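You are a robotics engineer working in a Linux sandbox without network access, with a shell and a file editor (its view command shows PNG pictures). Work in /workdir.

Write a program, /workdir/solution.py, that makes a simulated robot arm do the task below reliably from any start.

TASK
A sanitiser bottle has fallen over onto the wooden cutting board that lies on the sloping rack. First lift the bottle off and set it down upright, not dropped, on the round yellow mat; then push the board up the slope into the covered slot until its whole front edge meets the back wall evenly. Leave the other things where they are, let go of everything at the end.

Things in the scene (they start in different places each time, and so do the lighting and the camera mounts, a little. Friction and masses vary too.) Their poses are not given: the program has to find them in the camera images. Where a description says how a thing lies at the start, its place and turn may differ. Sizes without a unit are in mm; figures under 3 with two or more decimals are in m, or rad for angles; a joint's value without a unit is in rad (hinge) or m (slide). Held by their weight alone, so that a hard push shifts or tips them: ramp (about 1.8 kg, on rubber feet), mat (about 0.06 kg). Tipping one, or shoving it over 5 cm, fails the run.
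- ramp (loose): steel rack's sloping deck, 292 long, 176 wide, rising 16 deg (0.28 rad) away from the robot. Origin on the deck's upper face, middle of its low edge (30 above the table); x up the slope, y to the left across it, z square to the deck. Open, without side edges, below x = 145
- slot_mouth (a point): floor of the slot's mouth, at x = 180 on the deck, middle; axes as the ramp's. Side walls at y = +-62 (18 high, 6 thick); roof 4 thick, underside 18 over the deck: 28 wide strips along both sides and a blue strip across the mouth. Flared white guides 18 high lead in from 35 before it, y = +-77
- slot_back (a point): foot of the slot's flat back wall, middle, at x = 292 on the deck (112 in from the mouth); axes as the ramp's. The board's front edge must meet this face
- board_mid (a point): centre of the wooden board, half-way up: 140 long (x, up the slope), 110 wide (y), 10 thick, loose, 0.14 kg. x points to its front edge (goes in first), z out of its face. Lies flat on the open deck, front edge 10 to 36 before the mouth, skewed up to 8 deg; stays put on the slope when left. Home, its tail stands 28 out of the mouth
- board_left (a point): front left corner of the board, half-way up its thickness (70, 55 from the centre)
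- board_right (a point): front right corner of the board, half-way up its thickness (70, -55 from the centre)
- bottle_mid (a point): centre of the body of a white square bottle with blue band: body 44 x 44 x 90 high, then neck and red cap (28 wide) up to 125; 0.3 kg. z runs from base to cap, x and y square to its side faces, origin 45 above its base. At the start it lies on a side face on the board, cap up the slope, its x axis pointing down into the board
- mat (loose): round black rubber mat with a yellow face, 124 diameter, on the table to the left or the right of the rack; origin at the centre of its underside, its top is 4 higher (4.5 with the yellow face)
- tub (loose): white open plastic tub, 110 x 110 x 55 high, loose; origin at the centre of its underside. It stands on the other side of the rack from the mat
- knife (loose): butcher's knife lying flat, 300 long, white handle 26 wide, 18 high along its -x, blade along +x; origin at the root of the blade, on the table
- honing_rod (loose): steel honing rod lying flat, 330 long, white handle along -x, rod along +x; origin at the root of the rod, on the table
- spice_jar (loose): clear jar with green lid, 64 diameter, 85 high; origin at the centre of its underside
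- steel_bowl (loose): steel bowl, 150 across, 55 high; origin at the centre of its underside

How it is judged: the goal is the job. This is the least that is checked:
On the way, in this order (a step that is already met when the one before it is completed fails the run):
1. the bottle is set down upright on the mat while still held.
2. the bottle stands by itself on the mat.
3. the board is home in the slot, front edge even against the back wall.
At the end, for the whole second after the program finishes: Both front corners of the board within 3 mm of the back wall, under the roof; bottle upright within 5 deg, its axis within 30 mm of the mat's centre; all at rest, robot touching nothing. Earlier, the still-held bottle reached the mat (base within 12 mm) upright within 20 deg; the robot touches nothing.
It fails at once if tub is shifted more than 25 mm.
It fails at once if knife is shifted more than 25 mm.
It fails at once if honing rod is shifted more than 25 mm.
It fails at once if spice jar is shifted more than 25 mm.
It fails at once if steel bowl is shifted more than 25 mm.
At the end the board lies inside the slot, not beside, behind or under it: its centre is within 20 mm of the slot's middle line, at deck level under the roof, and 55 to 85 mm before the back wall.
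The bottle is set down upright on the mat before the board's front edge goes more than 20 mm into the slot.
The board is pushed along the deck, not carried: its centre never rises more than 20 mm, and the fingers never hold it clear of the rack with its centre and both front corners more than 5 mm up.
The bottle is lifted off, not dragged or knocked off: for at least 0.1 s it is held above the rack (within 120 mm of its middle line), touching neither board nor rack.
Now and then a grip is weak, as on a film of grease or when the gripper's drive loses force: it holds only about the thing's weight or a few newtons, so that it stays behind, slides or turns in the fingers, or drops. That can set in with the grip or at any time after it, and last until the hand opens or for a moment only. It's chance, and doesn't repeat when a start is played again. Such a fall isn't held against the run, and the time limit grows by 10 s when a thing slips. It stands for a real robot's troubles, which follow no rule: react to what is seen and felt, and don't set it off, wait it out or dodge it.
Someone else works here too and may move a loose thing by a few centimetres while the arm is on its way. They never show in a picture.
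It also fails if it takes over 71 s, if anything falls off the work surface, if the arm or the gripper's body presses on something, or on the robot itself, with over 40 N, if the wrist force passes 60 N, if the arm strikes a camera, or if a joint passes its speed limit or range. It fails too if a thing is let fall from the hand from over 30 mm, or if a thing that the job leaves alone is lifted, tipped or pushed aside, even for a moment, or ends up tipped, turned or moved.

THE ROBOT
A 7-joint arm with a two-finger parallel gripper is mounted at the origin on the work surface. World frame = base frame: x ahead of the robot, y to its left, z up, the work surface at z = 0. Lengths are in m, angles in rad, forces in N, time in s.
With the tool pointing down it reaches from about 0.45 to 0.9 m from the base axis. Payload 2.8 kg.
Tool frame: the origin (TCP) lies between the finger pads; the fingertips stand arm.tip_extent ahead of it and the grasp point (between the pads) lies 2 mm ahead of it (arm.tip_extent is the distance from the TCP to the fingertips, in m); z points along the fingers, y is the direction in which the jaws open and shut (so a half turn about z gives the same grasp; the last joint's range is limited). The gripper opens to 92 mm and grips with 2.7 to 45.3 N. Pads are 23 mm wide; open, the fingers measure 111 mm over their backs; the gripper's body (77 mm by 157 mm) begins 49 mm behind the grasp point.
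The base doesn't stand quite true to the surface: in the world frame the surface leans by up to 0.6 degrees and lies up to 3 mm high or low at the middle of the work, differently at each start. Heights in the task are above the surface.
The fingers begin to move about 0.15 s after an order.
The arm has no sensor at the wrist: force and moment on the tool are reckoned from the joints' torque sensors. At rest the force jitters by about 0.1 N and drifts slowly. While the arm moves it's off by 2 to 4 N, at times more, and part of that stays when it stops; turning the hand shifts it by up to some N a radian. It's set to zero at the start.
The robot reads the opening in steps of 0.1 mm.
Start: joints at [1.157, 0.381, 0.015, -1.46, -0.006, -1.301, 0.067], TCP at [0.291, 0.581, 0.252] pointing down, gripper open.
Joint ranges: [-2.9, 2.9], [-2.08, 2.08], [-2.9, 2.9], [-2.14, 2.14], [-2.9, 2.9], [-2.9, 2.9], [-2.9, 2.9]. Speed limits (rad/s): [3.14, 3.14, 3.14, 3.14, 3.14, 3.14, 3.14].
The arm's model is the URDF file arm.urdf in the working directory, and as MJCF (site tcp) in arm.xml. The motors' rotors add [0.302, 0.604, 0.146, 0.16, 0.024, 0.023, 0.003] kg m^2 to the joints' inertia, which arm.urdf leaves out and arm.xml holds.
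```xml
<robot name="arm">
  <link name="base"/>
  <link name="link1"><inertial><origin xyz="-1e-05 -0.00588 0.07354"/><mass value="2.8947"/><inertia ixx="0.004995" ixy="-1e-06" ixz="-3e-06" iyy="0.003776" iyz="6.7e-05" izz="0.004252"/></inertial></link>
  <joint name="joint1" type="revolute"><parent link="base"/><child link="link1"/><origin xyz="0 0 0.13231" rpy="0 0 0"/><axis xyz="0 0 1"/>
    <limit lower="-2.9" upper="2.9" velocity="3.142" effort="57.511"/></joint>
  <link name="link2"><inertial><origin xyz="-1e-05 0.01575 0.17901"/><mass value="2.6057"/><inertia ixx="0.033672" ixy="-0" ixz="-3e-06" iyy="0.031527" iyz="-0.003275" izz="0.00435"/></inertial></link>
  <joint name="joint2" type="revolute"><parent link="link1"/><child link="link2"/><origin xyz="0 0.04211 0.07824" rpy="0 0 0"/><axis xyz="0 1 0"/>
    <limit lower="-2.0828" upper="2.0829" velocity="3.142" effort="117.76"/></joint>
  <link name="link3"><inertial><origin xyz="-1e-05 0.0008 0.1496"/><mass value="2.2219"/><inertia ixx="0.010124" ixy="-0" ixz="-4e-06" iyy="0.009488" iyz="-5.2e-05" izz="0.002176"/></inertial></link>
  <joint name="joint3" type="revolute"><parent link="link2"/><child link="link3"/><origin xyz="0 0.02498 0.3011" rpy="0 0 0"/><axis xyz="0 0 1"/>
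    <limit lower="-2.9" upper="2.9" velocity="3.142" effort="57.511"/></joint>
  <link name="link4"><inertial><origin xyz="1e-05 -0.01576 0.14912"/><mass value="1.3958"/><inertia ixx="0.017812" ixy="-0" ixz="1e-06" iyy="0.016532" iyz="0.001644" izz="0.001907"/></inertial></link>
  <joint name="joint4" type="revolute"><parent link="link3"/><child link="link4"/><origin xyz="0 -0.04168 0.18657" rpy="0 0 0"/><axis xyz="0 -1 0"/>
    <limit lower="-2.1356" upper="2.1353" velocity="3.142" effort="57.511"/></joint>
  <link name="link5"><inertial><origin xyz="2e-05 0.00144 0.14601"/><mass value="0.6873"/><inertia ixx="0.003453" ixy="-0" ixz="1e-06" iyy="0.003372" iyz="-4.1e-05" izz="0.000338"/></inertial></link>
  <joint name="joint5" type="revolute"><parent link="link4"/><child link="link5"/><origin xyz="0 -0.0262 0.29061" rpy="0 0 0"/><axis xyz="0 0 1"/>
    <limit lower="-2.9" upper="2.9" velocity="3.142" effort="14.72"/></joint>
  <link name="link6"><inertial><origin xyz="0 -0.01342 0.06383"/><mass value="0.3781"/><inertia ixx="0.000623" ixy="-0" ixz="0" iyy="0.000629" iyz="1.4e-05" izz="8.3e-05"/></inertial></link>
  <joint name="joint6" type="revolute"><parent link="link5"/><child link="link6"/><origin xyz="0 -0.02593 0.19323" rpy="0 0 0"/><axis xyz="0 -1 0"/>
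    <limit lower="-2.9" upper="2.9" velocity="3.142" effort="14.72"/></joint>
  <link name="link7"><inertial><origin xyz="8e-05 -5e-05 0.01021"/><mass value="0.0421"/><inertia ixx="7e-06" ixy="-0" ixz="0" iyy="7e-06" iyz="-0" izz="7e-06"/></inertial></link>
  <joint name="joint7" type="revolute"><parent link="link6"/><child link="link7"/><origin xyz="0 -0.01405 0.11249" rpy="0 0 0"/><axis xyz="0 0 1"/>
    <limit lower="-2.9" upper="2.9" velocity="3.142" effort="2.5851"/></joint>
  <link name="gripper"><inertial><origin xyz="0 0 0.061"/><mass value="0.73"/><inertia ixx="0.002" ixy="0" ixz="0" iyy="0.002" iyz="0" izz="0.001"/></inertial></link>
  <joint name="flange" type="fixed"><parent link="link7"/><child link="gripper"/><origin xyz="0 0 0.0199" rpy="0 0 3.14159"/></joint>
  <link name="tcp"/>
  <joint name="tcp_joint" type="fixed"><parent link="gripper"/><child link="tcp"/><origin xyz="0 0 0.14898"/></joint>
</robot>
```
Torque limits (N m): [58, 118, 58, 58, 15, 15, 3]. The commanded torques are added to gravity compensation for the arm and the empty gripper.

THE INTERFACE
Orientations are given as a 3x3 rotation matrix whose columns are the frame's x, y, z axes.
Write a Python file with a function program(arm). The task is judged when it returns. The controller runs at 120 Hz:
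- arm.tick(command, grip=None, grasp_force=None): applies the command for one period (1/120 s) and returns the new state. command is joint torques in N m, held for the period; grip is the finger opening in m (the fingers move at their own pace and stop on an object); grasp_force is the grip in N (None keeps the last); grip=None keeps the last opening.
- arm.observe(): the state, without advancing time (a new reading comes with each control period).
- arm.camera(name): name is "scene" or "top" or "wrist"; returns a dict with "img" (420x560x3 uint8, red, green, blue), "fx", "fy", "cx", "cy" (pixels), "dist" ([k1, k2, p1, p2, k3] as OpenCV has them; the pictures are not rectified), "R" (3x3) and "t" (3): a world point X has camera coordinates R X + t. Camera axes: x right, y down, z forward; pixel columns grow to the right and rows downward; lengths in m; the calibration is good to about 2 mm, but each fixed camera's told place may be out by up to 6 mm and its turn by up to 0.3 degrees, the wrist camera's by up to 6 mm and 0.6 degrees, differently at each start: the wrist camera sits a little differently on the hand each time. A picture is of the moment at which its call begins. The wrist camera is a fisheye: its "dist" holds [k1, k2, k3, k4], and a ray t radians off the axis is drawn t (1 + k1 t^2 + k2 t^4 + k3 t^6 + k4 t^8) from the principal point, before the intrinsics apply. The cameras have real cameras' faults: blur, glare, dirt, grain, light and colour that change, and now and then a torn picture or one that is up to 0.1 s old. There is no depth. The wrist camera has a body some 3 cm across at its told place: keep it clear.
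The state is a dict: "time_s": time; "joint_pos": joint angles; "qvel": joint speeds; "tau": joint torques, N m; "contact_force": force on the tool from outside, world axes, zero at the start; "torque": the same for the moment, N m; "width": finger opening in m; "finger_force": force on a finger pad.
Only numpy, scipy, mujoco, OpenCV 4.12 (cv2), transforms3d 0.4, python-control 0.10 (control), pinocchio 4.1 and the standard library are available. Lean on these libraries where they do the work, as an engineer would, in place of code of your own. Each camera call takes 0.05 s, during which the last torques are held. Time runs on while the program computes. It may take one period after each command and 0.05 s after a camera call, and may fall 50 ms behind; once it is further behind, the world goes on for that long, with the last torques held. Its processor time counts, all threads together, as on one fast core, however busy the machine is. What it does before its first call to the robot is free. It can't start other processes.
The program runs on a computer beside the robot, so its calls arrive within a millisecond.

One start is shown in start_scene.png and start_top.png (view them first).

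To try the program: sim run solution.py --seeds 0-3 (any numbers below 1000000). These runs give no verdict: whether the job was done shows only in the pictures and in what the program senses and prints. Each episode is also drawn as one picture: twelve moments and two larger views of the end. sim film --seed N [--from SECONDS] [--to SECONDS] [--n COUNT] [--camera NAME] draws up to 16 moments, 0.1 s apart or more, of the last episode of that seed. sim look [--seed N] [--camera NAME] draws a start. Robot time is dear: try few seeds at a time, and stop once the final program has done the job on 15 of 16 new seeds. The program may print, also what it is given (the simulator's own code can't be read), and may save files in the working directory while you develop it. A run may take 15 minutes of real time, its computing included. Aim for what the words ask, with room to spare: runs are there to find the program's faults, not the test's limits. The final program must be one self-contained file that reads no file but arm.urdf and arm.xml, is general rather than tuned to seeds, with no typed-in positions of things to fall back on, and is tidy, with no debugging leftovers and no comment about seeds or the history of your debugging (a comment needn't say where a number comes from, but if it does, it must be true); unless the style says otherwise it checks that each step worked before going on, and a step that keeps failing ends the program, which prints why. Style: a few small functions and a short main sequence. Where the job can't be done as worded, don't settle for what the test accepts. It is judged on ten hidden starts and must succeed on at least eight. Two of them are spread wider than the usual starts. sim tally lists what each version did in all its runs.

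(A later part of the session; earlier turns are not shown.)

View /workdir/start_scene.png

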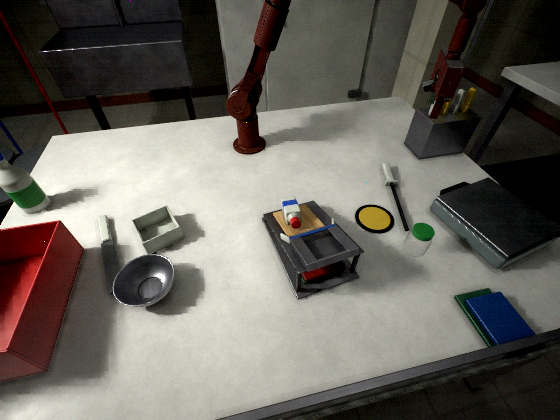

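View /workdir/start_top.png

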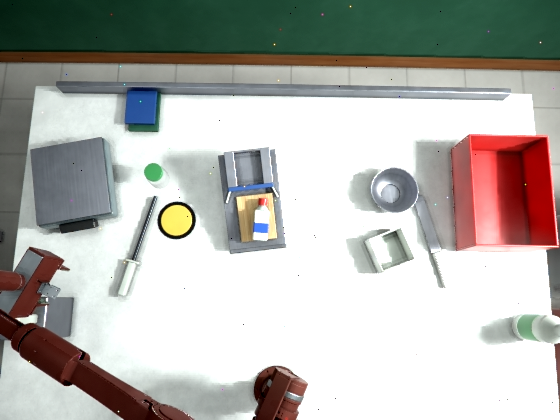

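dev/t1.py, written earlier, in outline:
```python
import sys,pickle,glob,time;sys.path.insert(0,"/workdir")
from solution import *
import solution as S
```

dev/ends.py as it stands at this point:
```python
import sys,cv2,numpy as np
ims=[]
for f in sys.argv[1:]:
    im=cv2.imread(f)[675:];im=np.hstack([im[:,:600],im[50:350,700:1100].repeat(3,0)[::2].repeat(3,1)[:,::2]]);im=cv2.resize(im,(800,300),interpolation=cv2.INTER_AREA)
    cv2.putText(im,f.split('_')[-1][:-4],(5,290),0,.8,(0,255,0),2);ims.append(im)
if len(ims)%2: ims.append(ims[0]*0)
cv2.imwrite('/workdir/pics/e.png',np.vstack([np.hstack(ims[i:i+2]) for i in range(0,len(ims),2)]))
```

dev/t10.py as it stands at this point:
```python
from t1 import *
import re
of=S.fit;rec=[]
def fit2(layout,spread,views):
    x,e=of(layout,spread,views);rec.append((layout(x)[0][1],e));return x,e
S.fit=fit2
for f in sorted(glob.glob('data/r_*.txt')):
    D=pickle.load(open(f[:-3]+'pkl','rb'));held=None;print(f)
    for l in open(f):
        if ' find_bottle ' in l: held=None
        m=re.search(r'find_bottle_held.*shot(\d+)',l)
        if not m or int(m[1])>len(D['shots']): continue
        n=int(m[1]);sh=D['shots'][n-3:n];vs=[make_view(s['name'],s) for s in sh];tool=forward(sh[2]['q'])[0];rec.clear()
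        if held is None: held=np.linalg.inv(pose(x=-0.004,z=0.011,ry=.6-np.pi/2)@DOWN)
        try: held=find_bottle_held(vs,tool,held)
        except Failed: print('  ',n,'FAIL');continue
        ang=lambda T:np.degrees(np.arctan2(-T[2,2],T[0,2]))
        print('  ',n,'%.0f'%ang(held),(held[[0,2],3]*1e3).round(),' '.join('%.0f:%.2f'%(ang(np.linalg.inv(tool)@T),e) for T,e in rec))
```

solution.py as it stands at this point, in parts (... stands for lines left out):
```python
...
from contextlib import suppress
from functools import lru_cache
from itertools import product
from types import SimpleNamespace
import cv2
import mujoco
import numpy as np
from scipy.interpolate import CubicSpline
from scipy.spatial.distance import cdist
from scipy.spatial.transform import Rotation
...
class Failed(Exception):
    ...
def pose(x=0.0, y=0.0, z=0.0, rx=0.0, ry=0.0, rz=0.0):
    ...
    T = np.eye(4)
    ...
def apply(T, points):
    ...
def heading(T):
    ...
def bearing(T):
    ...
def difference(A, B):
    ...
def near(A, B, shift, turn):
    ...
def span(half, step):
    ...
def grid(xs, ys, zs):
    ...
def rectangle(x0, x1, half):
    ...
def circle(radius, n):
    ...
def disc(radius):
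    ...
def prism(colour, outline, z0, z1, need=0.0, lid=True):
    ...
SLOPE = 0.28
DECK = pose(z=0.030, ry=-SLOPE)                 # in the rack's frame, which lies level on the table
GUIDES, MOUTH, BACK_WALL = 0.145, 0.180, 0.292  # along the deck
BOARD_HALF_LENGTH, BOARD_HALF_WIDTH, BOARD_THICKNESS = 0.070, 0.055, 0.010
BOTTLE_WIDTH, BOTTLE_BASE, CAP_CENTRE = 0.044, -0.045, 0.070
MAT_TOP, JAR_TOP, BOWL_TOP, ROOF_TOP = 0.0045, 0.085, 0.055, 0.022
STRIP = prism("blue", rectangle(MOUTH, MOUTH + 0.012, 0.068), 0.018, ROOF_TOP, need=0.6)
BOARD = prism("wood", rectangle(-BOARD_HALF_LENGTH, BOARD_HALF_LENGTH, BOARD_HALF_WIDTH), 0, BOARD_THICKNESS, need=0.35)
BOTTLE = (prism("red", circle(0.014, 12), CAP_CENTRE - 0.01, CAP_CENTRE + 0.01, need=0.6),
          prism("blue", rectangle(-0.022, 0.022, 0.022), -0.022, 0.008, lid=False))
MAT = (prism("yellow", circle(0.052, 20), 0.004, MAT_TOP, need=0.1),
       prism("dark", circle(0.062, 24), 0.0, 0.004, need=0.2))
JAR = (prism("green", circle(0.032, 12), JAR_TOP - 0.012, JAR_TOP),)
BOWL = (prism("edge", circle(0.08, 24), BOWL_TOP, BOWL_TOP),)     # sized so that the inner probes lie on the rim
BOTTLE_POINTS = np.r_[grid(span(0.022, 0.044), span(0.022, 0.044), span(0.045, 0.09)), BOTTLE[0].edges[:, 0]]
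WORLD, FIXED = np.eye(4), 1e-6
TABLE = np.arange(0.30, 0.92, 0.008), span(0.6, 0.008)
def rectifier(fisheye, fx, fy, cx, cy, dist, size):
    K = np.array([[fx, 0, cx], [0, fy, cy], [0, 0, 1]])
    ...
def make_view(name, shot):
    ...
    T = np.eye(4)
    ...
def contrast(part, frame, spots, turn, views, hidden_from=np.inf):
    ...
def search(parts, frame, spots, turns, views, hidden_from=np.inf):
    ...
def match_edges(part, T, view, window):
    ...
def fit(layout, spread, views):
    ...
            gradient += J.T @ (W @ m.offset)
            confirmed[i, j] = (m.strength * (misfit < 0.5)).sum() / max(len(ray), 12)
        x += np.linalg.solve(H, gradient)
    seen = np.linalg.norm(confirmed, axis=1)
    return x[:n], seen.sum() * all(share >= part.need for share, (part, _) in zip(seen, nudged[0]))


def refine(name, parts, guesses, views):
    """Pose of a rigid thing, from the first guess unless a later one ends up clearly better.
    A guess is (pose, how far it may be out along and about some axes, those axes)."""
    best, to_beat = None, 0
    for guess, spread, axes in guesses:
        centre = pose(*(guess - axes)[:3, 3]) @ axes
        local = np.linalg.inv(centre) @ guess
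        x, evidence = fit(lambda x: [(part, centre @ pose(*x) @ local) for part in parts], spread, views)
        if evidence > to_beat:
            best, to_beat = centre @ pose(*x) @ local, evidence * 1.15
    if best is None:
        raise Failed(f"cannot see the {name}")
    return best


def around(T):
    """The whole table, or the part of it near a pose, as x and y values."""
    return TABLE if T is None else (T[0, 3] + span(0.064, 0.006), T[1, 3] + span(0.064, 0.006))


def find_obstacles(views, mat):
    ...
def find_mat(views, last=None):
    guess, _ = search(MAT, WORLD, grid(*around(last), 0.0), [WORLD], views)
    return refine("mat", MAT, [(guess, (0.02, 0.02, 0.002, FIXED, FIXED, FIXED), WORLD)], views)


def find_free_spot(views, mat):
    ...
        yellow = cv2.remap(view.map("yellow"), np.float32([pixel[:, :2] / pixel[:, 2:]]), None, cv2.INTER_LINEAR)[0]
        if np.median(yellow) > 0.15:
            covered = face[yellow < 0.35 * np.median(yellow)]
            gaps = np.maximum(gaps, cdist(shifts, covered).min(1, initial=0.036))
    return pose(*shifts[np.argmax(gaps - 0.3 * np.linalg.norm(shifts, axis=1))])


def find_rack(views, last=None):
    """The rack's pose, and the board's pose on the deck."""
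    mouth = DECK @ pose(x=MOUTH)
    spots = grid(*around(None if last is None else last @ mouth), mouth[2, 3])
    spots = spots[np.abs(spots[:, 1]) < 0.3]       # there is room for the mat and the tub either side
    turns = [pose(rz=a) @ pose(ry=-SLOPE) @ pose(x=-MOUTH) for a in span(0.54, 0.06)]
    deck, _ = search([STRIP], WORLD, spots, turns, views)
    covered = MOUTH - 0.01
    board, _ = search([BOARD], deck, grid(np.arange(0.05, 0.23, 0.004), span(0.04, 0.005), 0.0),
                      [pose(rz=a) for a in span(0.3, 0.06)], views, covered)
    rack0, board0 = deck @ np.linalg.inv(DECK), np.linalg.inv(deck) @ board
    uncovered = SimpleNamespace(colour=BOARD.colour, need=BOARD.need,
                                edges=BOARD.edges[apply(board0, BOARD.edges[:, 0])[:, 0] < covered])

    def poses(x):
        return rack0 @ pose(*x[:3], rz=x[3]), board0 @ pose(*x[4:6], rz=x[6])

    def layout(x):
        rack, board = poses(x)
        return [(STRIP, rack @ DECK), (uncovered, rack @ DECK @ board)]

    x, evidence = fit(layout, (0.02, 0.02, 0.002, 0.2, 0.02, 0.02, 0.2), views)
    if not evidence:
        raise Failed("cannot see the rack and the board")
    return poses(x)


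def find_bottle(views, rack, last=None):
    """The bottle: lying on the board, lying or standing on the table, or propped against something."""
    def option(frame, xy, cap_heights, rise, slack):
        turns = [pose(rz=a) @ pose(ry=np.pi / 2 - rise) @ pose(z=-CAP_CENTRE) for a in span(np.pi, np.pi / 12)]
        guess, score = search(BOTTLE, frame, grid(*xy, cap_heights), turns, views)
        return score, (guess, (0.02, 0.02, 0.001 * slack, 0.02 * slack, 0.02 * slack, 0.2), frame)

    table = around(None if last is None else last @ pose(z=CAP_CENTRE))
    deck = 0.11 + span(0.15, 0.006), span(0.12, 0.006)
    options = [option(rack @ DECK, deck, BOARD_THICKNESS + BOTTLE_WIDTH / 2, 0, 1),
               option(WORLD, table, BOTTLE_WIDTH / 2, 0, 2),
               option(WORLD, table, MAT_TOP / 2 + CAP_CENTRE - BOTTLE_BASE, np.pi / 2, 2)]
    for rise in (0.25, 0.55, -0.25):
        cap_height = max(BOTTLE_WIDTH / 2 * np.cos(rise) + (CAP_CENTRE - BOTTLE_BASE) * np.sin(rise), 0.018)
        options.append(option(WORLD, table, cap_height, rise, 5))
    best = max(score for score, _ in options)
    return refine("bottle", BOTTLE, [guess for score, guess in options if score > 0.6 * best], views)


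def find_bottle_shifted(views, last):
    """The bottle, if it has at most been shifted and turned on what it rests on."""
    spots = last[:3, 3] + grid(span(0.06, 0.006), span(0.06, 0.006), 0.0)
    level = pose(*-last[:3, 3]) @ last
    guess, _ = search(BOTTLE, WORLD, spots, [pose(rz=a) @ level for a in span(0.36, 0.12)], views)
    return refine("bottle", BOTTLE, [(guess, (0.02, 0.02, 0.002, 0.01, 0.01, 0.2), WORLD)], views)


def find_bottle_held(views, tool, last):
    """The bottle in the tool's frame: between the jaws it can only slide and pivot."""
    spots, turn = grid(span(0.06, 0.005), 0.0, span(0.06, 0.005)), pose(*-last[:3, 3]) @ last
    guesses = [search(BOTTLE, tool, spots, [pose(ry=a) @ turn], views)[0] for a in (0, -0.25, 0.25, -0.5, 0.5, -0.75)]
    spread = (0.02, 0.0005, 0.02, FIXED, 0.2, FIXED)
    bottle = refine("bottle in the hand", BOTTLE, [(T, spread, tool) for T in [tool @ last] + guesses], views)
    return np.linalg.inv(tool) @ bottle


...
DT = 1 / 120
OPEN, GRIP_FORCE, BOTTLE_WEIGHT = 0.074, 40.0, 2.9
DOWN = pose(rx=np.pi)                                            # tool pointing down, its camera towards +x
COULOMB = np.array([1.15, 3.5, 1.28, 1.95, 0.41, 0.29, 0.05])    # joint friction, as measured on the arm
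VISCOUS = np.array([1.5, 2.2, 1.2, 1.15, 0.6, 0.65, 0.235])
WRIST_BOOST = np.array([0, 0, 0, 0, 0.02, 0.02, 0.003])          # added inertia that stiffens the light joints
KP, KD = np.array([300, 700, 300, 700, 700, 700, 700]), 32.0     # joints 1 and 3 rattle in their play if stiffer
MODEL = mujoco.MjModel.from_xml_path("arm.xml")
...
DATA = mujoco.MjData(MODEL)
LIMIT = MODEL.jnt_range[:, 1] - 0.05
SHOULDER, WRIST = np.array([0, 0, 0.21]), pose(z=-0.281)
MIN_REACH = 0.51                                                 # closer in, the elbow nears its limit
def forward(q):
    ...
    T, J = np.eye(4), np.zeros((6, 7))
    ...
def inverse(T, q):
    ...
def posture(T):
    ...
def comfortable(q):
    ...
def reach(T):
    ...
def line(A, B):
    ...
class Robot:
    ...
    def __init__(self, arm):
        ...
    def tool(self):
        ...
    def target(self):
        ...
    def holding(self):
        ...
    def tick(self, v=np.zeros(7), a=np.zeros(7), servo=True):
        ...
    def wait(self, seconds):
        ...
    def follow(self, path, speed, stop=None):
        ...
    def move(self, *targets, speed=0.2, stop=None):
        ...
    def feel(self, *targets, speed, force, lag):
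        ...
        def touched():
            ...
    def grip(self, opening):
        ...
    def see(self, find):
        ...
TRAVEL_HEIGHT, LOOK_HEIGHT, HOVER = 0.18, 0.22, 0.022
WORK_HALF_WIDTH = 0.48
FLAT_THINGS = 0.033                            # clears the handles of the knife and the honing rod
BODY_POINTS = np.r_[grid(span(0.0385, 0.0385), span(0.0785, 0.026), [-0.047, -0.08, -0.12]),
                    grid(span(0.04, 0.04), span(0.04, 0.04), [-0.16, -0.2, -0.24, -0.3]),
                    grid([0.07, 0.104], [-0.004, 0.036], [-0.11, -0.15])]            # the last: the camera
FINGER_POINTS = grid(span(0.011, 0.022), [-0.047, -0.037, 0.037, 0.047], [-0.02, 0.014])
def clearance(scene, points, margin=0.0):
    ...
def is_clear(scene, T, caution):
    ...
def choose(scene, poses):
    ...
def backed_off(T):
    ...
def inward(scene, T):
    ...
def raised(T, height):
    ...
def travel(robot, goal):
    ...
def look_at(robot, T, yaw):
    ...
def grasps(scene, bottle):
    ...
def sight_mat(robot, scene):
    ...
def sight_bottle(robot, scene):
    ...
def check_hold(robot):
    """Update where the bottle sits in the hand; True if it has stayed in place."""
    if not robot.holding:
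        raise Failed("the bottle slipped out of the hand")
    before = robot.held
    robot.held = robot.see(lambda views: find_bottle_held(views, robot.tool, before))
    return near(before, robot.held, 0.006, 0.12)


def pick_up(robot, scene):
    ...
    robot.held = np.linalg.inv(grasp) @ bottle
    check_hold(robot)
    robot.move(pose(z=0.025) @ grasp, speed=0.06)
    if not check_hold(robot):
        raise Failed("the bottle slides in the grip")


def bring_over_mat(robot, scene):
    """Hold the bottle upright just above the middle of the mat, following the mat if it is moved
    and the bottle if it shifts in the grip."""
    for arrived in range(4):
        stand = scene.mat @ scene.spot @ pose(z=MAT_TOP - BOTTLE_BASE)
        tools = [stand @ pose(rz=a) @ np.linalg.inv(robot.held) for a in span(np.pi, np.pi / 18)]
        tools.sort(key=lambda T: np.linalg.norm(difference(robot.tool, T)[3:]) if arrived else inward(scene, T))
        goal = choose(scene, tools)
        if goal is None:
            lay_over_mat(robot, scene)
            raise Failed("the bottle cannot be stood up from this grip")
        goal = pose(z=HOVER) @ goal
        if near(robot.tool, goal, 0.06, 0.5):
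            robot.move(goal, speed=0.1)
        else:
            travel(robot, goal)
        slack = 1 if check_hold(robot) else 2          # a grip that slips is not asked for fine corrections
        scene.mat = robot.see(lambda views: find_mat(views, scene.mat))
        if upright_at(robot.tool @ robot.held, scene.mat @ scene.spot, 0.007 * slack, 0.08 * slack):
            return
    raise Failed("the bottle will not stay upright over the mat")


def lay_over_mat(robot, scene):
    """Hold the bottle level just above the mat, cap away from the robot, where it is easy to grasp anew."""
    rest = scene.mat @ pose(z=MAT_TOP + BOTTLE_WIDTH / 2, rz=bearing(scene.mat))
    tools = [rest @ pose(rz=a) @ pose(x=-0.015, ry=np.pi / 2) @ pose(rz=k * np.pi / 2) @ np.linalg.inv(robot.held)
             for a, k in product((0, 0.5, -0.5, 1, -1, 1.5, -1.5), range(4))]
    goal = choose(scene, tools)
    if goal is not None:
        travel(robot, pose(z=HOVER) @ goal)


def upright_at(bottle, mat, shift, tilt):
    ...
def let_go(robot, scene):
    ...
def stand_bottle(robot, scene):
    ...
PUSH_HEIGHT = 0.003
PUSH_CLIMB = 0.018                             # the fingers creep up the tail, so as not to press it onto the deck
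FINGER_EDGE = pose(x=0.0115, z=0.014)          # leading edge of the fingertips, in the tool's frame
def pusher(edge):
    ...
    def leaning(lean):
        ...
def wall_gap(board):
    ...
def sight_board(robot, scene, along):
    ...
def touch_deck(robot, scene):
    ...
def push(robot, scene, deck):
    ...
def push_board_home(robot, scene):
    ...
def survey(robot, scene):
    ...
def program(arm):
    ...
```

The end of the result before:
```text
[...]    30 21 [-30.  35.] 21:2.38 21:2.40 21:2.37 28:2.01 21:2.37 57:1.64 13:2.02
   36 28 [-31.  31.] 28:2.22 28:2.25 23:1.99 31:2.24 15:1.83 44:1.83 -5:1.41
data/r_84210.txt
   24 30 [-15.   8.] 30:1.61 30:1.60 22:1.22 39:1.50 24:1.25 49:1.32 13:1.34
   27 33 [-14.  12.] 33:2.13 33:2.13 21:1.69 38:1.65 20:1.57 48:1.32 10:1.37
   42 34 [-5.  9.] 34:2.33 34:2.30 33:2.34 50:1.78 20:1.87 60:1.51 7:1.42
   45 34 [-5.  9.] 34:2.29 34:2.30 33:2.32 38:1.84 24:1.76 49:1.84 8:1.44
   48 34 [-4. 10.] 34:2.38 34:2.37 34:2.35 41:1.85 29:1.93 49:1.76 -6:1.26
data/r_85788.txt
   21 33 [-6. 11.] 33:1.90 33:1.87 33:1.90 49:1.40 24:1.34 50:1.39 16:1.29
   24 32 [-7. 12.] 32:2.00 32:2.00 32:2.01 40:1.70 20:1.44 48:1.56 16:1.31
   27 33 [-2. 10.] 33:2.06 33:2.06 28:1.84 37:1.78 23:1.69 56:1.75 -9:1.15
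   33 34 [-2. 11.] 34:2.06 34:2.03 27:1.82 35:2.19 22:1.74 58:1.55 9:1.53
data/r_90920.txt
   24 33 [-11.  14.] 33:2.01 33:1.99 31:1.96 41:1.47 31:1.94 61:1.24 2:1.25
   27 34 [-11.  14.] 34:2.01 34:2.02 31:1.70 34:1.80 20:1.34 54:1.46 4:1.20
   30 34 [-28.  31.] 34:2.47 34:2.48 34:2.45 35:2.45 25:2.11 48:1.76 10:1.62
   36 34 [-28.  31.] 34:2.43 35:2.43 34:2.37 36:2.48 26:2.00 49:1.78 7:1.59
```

```bash
cd /workdir; python - <<'E'
s=open('solution.py').read()
def rep(a,b):
    global s
    assert a in s,a
    s=s.replace(a,b)
a=s.index('def refine(');b=s.index('def around(')
s=s[:a]+'''def refine(parts, guess, spread, views, axes=WORLD):
    """Pose of a rigid thing and the evidence for it. spread: how far the guess may be out along
    and about the given axes."""
    centre = pose(*(guess - axes)[:3, 3]) @ axes
    local = np.linalg.inv(centre) @ guess
    x, evidence = fit(lambda x: [(part, centre @ pose(*x) @ local) for part in parts], spread, views)
    return centre @ pose(*x) @ local, evidence


def best_of(name, fits, priors=1.0):
    """The result with the most evidence, of (result, evidence) pairs weighted by priors."""
    weights = np.multiply([evidence for _, evidence in fits], priors)
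    if not weights.any():
        raise Failed(f"cannot see the {name}")
    return fits[weights.argmax()][0]


'''+s[b:]
rep('''refine("mat", MAT, [(guess, (0.02, 0.02, 0.002, FIXED, FIXED, FIXED), WORLD)], views)''','''best_of("mat", [refine(MAT, guess, (0.02, 0.02, 0.002, FIXED, FIXED, FIXED), views)])''')
rep('''refine("bottle", BOTTLE, [(guess, (0.02, 0.02, 0.002, 0.01, 0.01, 0.2), WORLD)], views)''','''best_of("bottle", [refine(BOTTLE, guess, (0.02, 0.02, 0.002, 0.01, 0.01, 0.2), views)])''')
rep('''    bottle = refine("bottle in the hand", BOTTLE, [(T, spread, tool) for T in [tool @ last] + guesses], views)
    return np.linalg.inv(tool) @ bottle
''','''    fits = [refine(BOTTLE, guess, spread, views, tool) for guess in [tool @ last] + guesses]
    return np.linalg.inv(tool) @ best_of("bottle in the hand", fits, [1.06] + [1.0] * len(guesses))
''')
rep('''        return score, (guess, (0.02, 0.02, 0.001 * slack, 0.02 * slack, 0.02 * slack, 0.2), frame)
''','''        spread = (0.02, 0.02, 0.001 * slack, 0.02 * slack, 0.02 * slack, 0.2)
        return SimpleNamespace(guess=guess, score=score, spread=spread, frame=frame, prior=1 - 0.035 * slack)
''')
rep('''    best = max(score for score, _ in options)
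    return refine("bottle", BOTTLE, [guess for score, guess in options if score > 0.6 * best], views)
''','''    likely = [o for o in options if o.score > 0.6 * max(other.score for other in options)]
    fits = [refine(BOTTLE, o.guess, o.spread, views, o.frame) for o in likely]
    return best_of("bottle", fits, [o.prior for o in likely])
''')
a=s.index('def find_rack(');b=s.index('def find_bottle(')
s=s[:a]+'''def fit_rack_and_board(views, deck, board_xs):
    """Search the given stretch of the deck for the board, then fit the two together."""
    covered = MOUTH - 0.01
    found, _ = search([BOARD], deck, grid(board_xs, span(0.04, 0.005), 0.0),
                      [pose(rz=a) for a in span(0.3, 0.06)], views, covered)
    rack0, board0 = deck @ np.linalg.inv(DECK), np.linalg.inv(deck) @ found
    uncovered = SimpleNamespace(colour=BOARD.colour, need=BOARD.need,
                                edges=BOARD.edges[apply(board0, BOARD.edges[:, 0])[:, 0] < covered])

    def poses(x):
        return rack0 @ pose(*x[:3], rz=x[3]), board0 @ pose(*x[4:6], rz=x[6])

    def layout(x):
        rack, board = poses(x)
        return [(STRIP, rack @ DECK), (uncovered, rack @ DECK @ board)]

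    x, evidence = fit(layout, (0.02, 0.02, 0.002, 0.2, 0.02, 0.02, 0.2), views)
    return poses(x), evidence


def find_rack(views, last=None):
    """The rack's pose, and the board's pose on the deck: before the slot, part way in, or nearly home."""
    mouth = DECK @ pose(x=MOUTH)
    spots = grid(*around(None if last is None else last @ mouth), mouth[2, 3])
    spots = spots[np.abs(spots[:, 1]) < 0.3]       # there is room for the mat and the tub either side
    turns = [pose(rz=a) @ pose(ry=-SLOPE) @ pose(x=-MOUTH) for a in span(0.54, 0.06)]
    deck, _ = search([STRIP], WORLD, spots, turns, views)
    stretches = np.array_split(np.arange(0.05, 0.23, 0.004), 3)
    return best_of("rack and the board", [fit_rack_and_board(views, deck, xs) for xs in stretches])


'''+s[b:]
rep('''    if not robot.holding:
        raise Failed("the bottle slipped out of the hand")
    before = robot.held
    robot.held = robot.see(lambda views: find_bottle_held(views, robot.tool, before))
''','''    before = robot.held
    if robot.holding:
        robot.held = robot.see(lambda views: find_bottle_held(views, robot.tool, before))
    if not robot.holding:
        raise Failed("the bottle slipped out of the hand")
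''')
open('solution.py','w').write(s)
E
cat > dev/t11.py <<'E'
from t1 import *
import re
ob=S.best_of;rec=[]
def bo(name,fits,priors=1.): rec[:]=fits;return ob(name,fits,priors)
S.best_of=bo
for f in sorted(glob.glob('data/r_*.txt')):
    D=pickle.load(open(f[:-3]+'pkl','rb'));held=rack=b=None;o=[]
    for l in open(f):
        m=re.search(r'(find_\w+) (\[[^\]]*\])?.*shot(\d+)',l)
        if not m or int(m[3])>len(D['shots']) or m[1] not in('find_rack','find_bottle','find_bottle_held'): continue
        n=int(m[3]);sh=D['shots'][n-3:n];vs=[make_view(s['name'],s) for s in sh];tool=forward(sh[2]['q'])[0]
        old=np.array(m[2][1:-1].split(),float) if m[2] else np.full(3,np.nan)
        try:
            if m[1]=='find_rack':
                rack,bd=find_rack(vs,rack);e=sorted(e for _,e in rec);o.append('R%.0f(%.2f)'%(bd[0,3]*1e3,e[-1]-e[-2])+(' gap%.1f'%(wall_gap(bd)*1e3) if bd[0,3]>.2 else ''))
            elif m[1]=='find_bottle': b=find_bottle(vs,rack);held=None;o.append('B%.0f/%.2f'%(1e3*np.linalg.norm(b[:3,3]-old),b[2,2]))
            else:
                if held is None: held=np.linalg.inv(pose(x=-0.004,z=0.011,ry=.6-np.pi/2)@DOWN)
                held=find_bottle_held(vs,tool,held);o.append('H%.0f'%np.degrees(np.arctan2(-held[2,2],held[0,2])))
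        except Failed: o.append('FAIL'+m[1])
    print(f[7:12],*o)
E
python dev/t11.py
```

```text
05859 R96(0.11) B0/0.28 R98(0.17) B0/0.28 H33 H34 H32 H32 B0/1.00 R98(0.21) R222(2.78) gap0.0
15295 R84(0.01) B0/0.28 R82(0.03) B0/0.28 H34 H33 H-3 H-54 H-54 B0/0.06 R86(0.01) B0/0.07 B0/0.07 R86(0.01) B0/0.07 B0/0.07 R84(0.04) B0/0.08
18196 R88(0.07) B0/0.27 R86(0.03) B0/0.27 H34 H36 B0/0.27 R86(0.04) B0/0.27 H33 H33 H32 B1/1.00 R86(0.15) R222(2.85) gap0.2
27667 R90(0.18) B0/0.27 R91(0.09) B0/0.27 H33 H33 H34 H35 H34 H35 Bnan/1.00 Bnan/1.00 B323/1.00 R92(0.15) B233/1.00 B1/1.00 R91(0.13) Bnan/1.00 Bnan/1.00 Bnan/1.00 Bnan/1.00 Bnan/1.00 Bnan/1.00 Bnan/1.00 Bnan/1.00 Bnan/1.00
40856 R94(0.33) B0/0.27 R95(0.18) B0/0.27 H33 H33 H33 B2/1.00 R96(0.35) R223(2.61) gap-0.9
45406 R92(0.06) B0/0.29 R93(0.20) B0/0.28 H34 H36 B0/0.27 R92(0.23) B0/0.28 H34 H33 B0/0.27 R93(0.20) B0/0.28 H34 H33 H32 H33 B1/1.00 R94(0.38) R223(2.84) gap-0.6
49788 R91(0.18) B0/0.28 R93(0.23) B1/0.28 H32 H32 B0/-0.04 R92(0.14) B0/-0.01 H33 H34 H35 H35 B0/1.00 R93(0.20) R223(2.78) gap-0.9
51700 R78(0.00) B0/0.27 R82(0.09) B0/0.28 H34 H33 H-6 H-5 B0/1.00 R82(0.32) R223(2.66) gap-0.4
57242 R82(0.35) B0/0.27 R81(0.21) B0/0.27 H34 H34 H34 B0/1.00 R82(0.12) R222(2.87) gap-0.0
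61854 R88(0.08) B0/0.27 R88(0.12) B0/0.28 H35 H35 H35 B2/1.00 R89(0.24) R222(2.75) gap-0.1
66269 R88(0.10) B0/0.26 R88(0.35) B0/0.28 H35 H35 B0/-0.02 R88(0.11) B0/-0.02 B0/-0.01 R88(0.12) B0/-0.01 B0/-0.01 R88(0.12) B0/-0.01
72930 R88(0.06) B0/0.28 R91(0.13) B1/0.28 H33 H34 H-1 H3 H1 B2/1.00 B0/1.00 R89(0.06) B0/1.00 H33 H33 H35 B1/1.00 R91(0.07)
74445 R75(0.43) B0/0.26 R73(0.27) B0/0.27 H32 H31 B0/-0.03 R75(0.06) B0/-0.01 H32 H33 H27 H27 B1/1.00 R79(0.23) R204(1.03) gap17.7 R204(0.92) gap17.7 R222(0.91) gap0.8
82814 R91(0.13) B0/0.28 R91(0.12) B0/0.28 H34 H34 H21 H28 B0/1.00 R91(0.21) R222(2.64) gap0.1
84210 R90(0.13) B0/0.27 R90(0.12) B1/0.26 H30 H33 B0/1.00 R91(0.18) B2/1.00 H34 H34 H34 B0/1.00 R90(0.23) R221(2.91) gap0.8
85788 R94(0.20) B0/0.28 R94(0.13) B2/0.29 H33 H32 H33 H35 B0/1.00 R93(0.24) R222(2.63) gap0.4
90920 R90(0.14) B0/0.28 R91(0.09) B1/0.29 H33 H34 H34 H34 B0/1.00 R93(0.18) R223(2.87) gap-0.4
```

```bash
cd /workdir; sed -i 's/    return best_of("rack and the board", \[fit_rack_and_board(views, deck, xs) for xs in stretches\])/    return best_of("rack and the board", [fit_rack_and_board(views, deck, xs) for xs in stretches], [1.08, 1, 1])/' solution.py; grep -n "1.08" solution.py; python -m pyflakes solution.py 2>/dev/null; awk 'length>120' solution.py; sim run solution.py --seeds 102; sim run solution.py --seeds 200-203; sim run solution.py --seeds 204-207; python dev/ends.py $(for s in 200 201 202 203 204 205 206 207 102; do ls -t pics/film_*_$s.png | head -1; done)
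```

View /workdir/pics/e.png

```text
327:    return best_of("rack and the board", [fit_rack_and_board(views, deck, xs) for xs in stretches], [1.08, 1, 1])
seed 102: ran (65.7 s, 2.23 s of it while the program computed)
  peaks (forces smoothed over 0.04 s; joint_speed as a share of its limit): {'wrist_N': 9.99, 'joint_speed': 0.48}; upsets: ['mat was moved 26 mm at 12.8 s']
  printed:
    stand_bottle: the bottle does not stand in the middle of the mat
    stand_bottle: the way is out of reach
    The bottle stands on the mat and the board is home.
seed 102 drawn, picture: /workdir/pics/film_32_102.png
1 run
seed 200: ran (34.96 s, 0.79 s of it while the program computed)
  peaks (forces smoothed over 0.04 s; joint_speed as a share of its limit): {'wrist_N': 8.32, 'joint_speed': 0.5}
  printed:
    The bottle stands on the mat and the board is home.
seed 201: ran (34.75 s, 1.12 s of it while the program computed)
  peaks (forces smoothed over 0.04 s; joint_speed as a share of its limit): {'wrist_N': 10.94, 'joint_speed': 0.49}
  printed:
    The bottle stands on the mat and the board is home.
seed 202: ran (35.17 s, 1.12 s of it while the program computed)
  peaks (forces smoothed over 0.04 s; joint_speed as a share of its limit): {'wrist_N': 10.37, 'joint_speed': 0.49}
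  printed:
    The bottle stands on the mat and the board is home.
seed 203: ran (36.72 s, 1.27 s of it while the program computed)
  peaks (forces smoothed over 0.04 s; joint_speed as a share of its limit): {'wrist_N': 10.88, 'joint_speed': 0.46}; upsets: ['mat was moved 23 mm at 11.7 s']
  printed:
    The bottle stands on the mat and the board is home.
seed 200 drawn, picture: /workdir/pics/film_36_200.png
seed 201 drawn, picture: /workdir/pics/film_36_201.png
seed 202 drawn, picture: /workdir/pics/film_36_202.png
seed 203 drawn, picture: /workdir/pics/film_36_203.png
4 run
seed 204: ran (35.51 s, 1.04 s of it while the program computed)
  peaks (forces smoothed over 0.04 s; joint_speed as a share of its limit): {'wrist_N': 11.32, 'joint_speed': 0.5}
  printed:
    The bottle stands on the mat and the board is home.
seed 205: ran (38.48 s, 1.31 s of it while the program computed)
  peaks (forces smoothed over 0.04 s; joint_speed as a share of its limit): {'wrist_N': 8.81, 'joint_speed': 0.49}; upsets: ['mat was moved 21 mm at 11.5 s']
  printed:
    The bottle stands on the mat and the board is home.
seed 206: ran (36.08 s, 1.27 s of it while the program computed)
  peaks (forces smoothed over 0.04 s; joint_speed as a share of its limit): {'wrist_N': 10.04, 'joint_speed': 0.46}; upsets: ['mat was moved 22 mm at 11.5 s']
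  printed:
    The bottle stands on the mat and the board is home.
seed 207: ran (34.21 s, 0.93 s of it while the program computed)
  peaks (forces smoothed over 0.04 s; joint_speed as a share of its limit): {'wrist_N': 9.6, 'joint_speed': 0.47}; upsets: ['mat was moved 16 mm at 2.0 s']
  printed:
    The bottle stands on the mat and the board is home.
seed 204 drawn, picture: /workdir/pics/film_40_204.png
seed 205 drawn, picture: /workdir/pics/film_40_205.png
seed 206 drawn, picture: /workdir/pics/film_40_206.png
seed 207 drawn, picture: /workdir/pics/film_40_207.png
4 run
```

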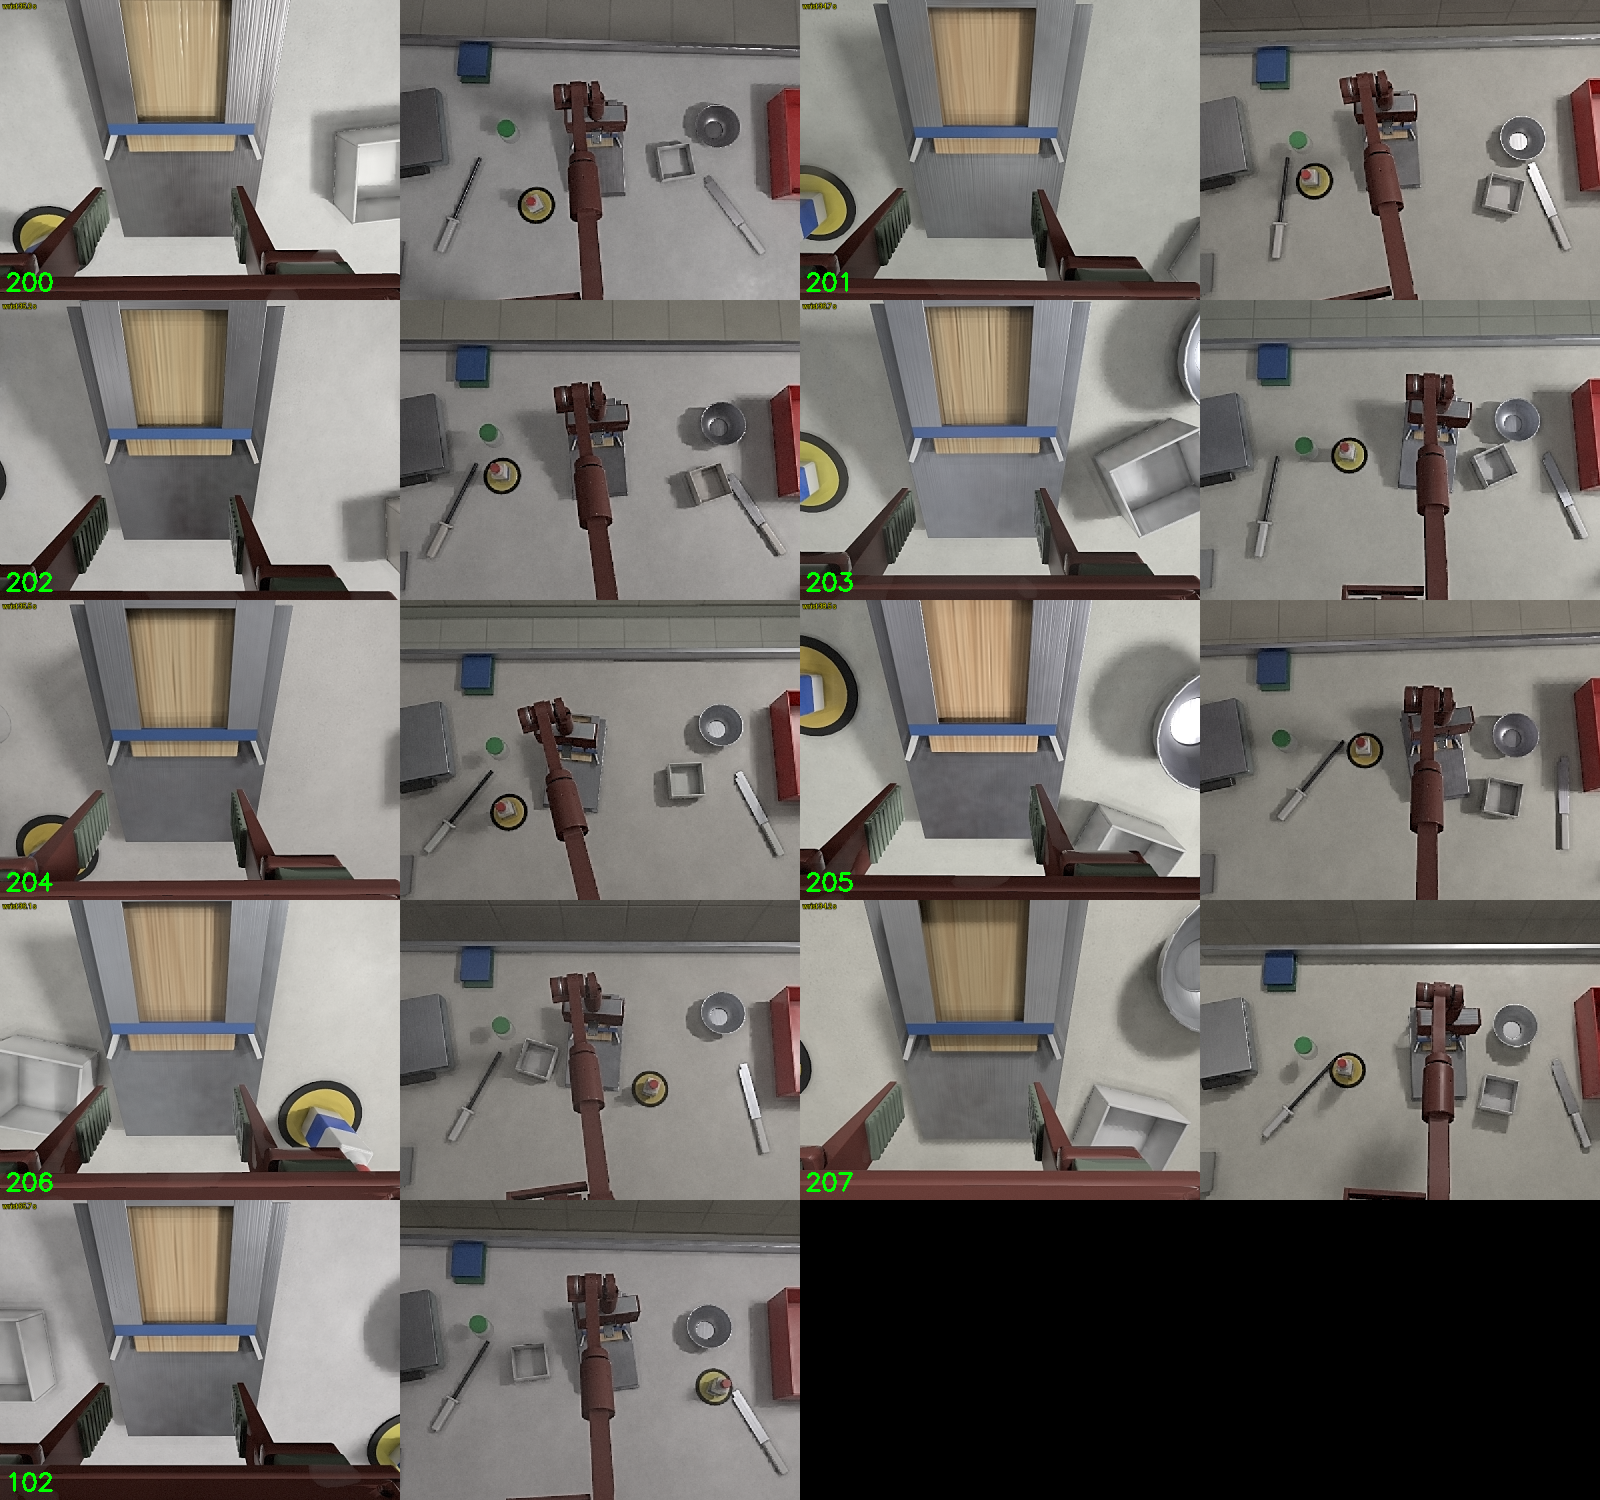

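```bash
cd /workdir; sim film --seed 102 --from 14 --to 44 --n 16; ls -t pics | head -1; cp pics/$(ls -t pics | head -1) pics/a.png;  sim film --seed 102 --from 14 --to 23 --n 16 --camera wrist; cp pics/$(ls -t pics | head -1) pics/b.png
```

View /workdir/pics/a.png

View /workdir/pics/b.png

```text
picture: /workdir/pics/part_2_102.png
part_2_102.png
picture: /workdir/pics/part_3_102.png
```

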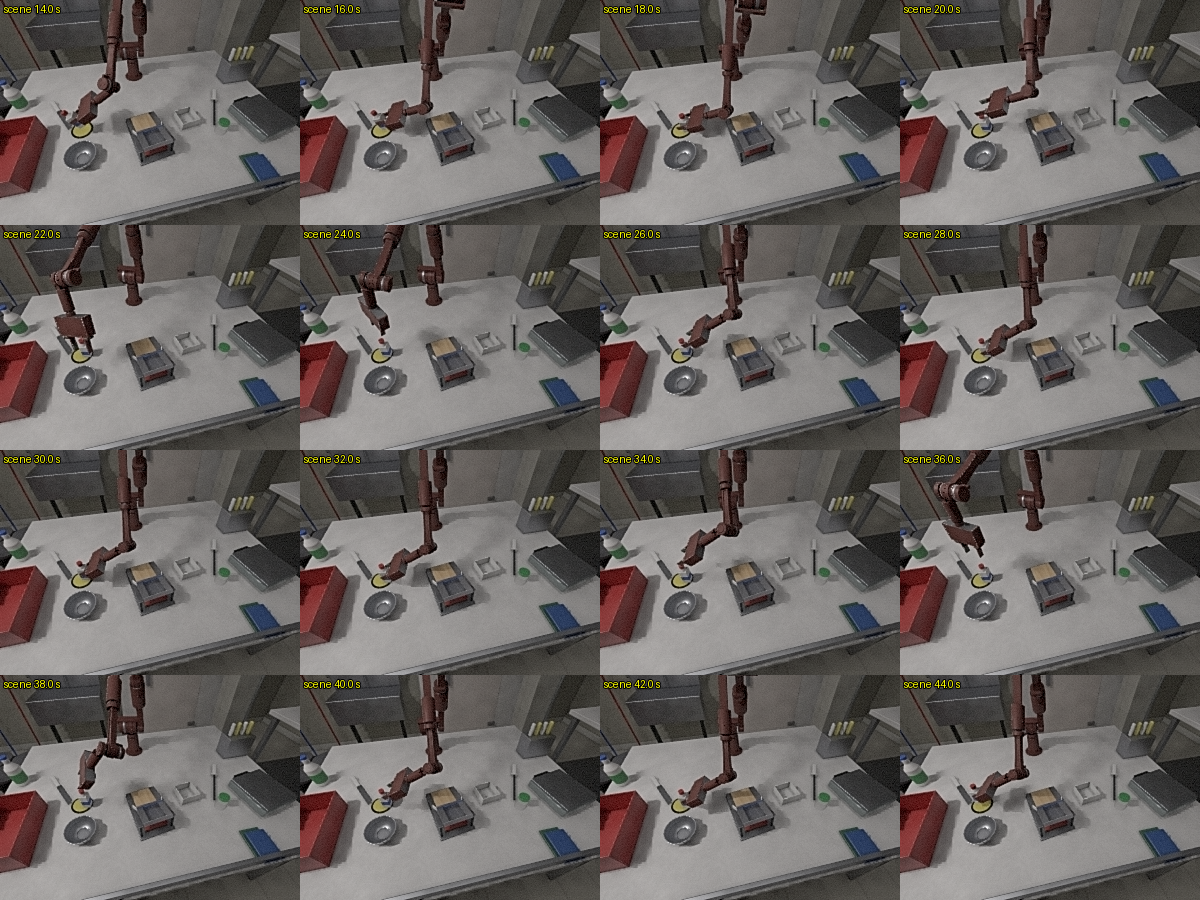

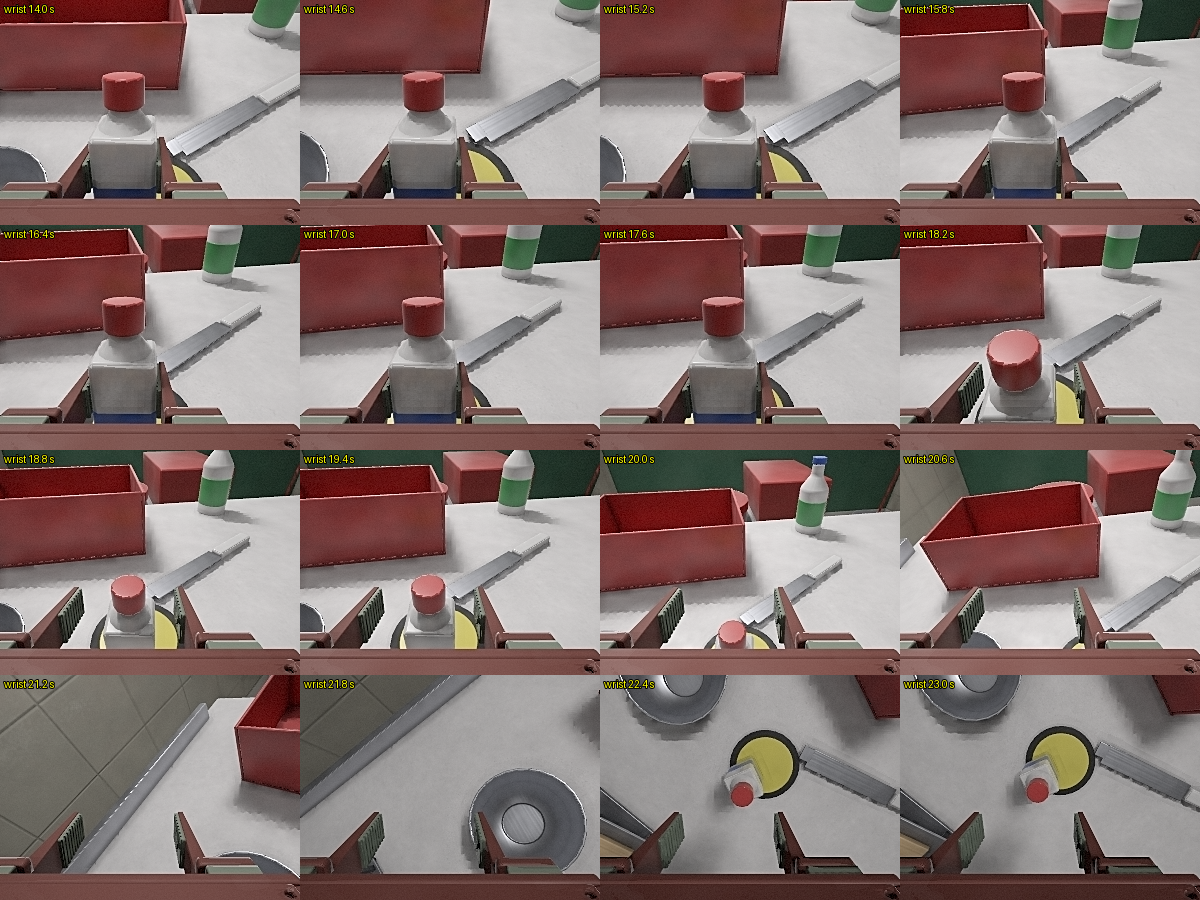

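```bash
cd /workdir; python - <<'E'
s=open('solution.py').read()
def rep(a,b):
    global s
    assert a in s,a
    s=s.replace(a,b)
a=s.index('def bring_over_mat(');b=s.index('def lay_over_mat(')
s=s[:a]+'''def bring_over_mat(robot, scene):
    """Hold the bottle upright just above the middle of the mat, following the mat if it is moved
    and the bottle if it slides in the grip. Once it has pivoted its tilt is too hard to judge, so
    it is laid down to be grasped anew."""
    grasped = robot.held
    for arrived in range(4):
        stand = scene.mat @ scene.spot @ pose(z=MAT_TOP - BOTTLE_BASE)
        tools = [stand @ pose(rz=a) @ np.linalg.inv(robot.held) for a in span(np.pi, np.pi / 18)]
        tools.sort(key=lambda T: np.linalg.norm(difference(robot.tool, T)[3:]) if arrived else inward(scene, T))
        goal = choose(scene, tools)
        if goal is None:
            break
        goal = pose(z=HOVER) @ goal
        if near(robot.tool, goal, 0.06, 0.5) and comfortable(inverse(goal, robot.q)):
            robot.move(goal, speed=0.1)
        else:
            travel(robot, goal)
        slack = 1 if check_hold(robot) else 2          # a grip that slips is not asked for fine corrections
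        scene.mat = robot.see(lambda views: find_mat(views, scene.mat))
        if not near(grasped, robot.held, np.inf, 0.2):
            break
        if upright_at(robot.tool @ robot.held, scene.mat @ scene.spot, 0.007 * slack, 0.08 * slack):
            return
    lay_over_mat(robot, scene)
    raise Failed("the bottle cannot be stood up from this grip")


'''+s[b:]
rep("    rest = scene.mat @ pose(z=MAT_TOP + BOTTLE_WIDTH / 2","    rest = scene.mat @ scene.spot @ pose(z=MAT_TOP + BOTTLE_WIDTH / 2")
rep('''        travel(robot, pose(z=HOVER) @ goal)


def upright_at''','''        travel(robot, pose(z=2 * HOVER) @ goal)


def upright_at''')
open('solution.py','w').write(s)
E
sim run solution.py --seeds 102; sim run solution.py --seeds 11;  sim film --seed 102 --from 14 --to 38 --n 16; cp pics/$(ls -t pics | head -1) pics/a.png
```

View /workdir/pics/a.png

```text
seed 102: ran (81.79 s, 3.14 s of it while the program computed)
  peaks (forces smoothed over 0.04 s; joint_speed as a share of its limit): {'wrist_N': 9.87, 'joint_speed': 0.46}; upsets: ['mat was moved 26 mm at 13.1 s']
  printed:
    stand_bottle: the bottle cannot be stood up from this grip
    stand_bottle: the bottle slides in the grip
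    stand_bottle: the bottle slides in the grip
    The bottle stands on the mat and the board is home.
seed 102 drawn, picture: /workdir/pics/film_41_102.png
1 run
seed 11: ran (58.71 s, 1.62 s of it while the program computed)
  peaks (forces smoothed over 0.04 s; joint_speed as a share of its limit): {'wrist_N': 8.69, 'joint_speed': 0.49}
  printed:
    stand_bottle: the bottle cannot be stood up from this grip
    The bottle stands on the mat and the board is home.
seed 11 drawn, picture: /workdir/pics/film_42_11.png
1 run
picture: /workdir/pics/part_4_102.png
```

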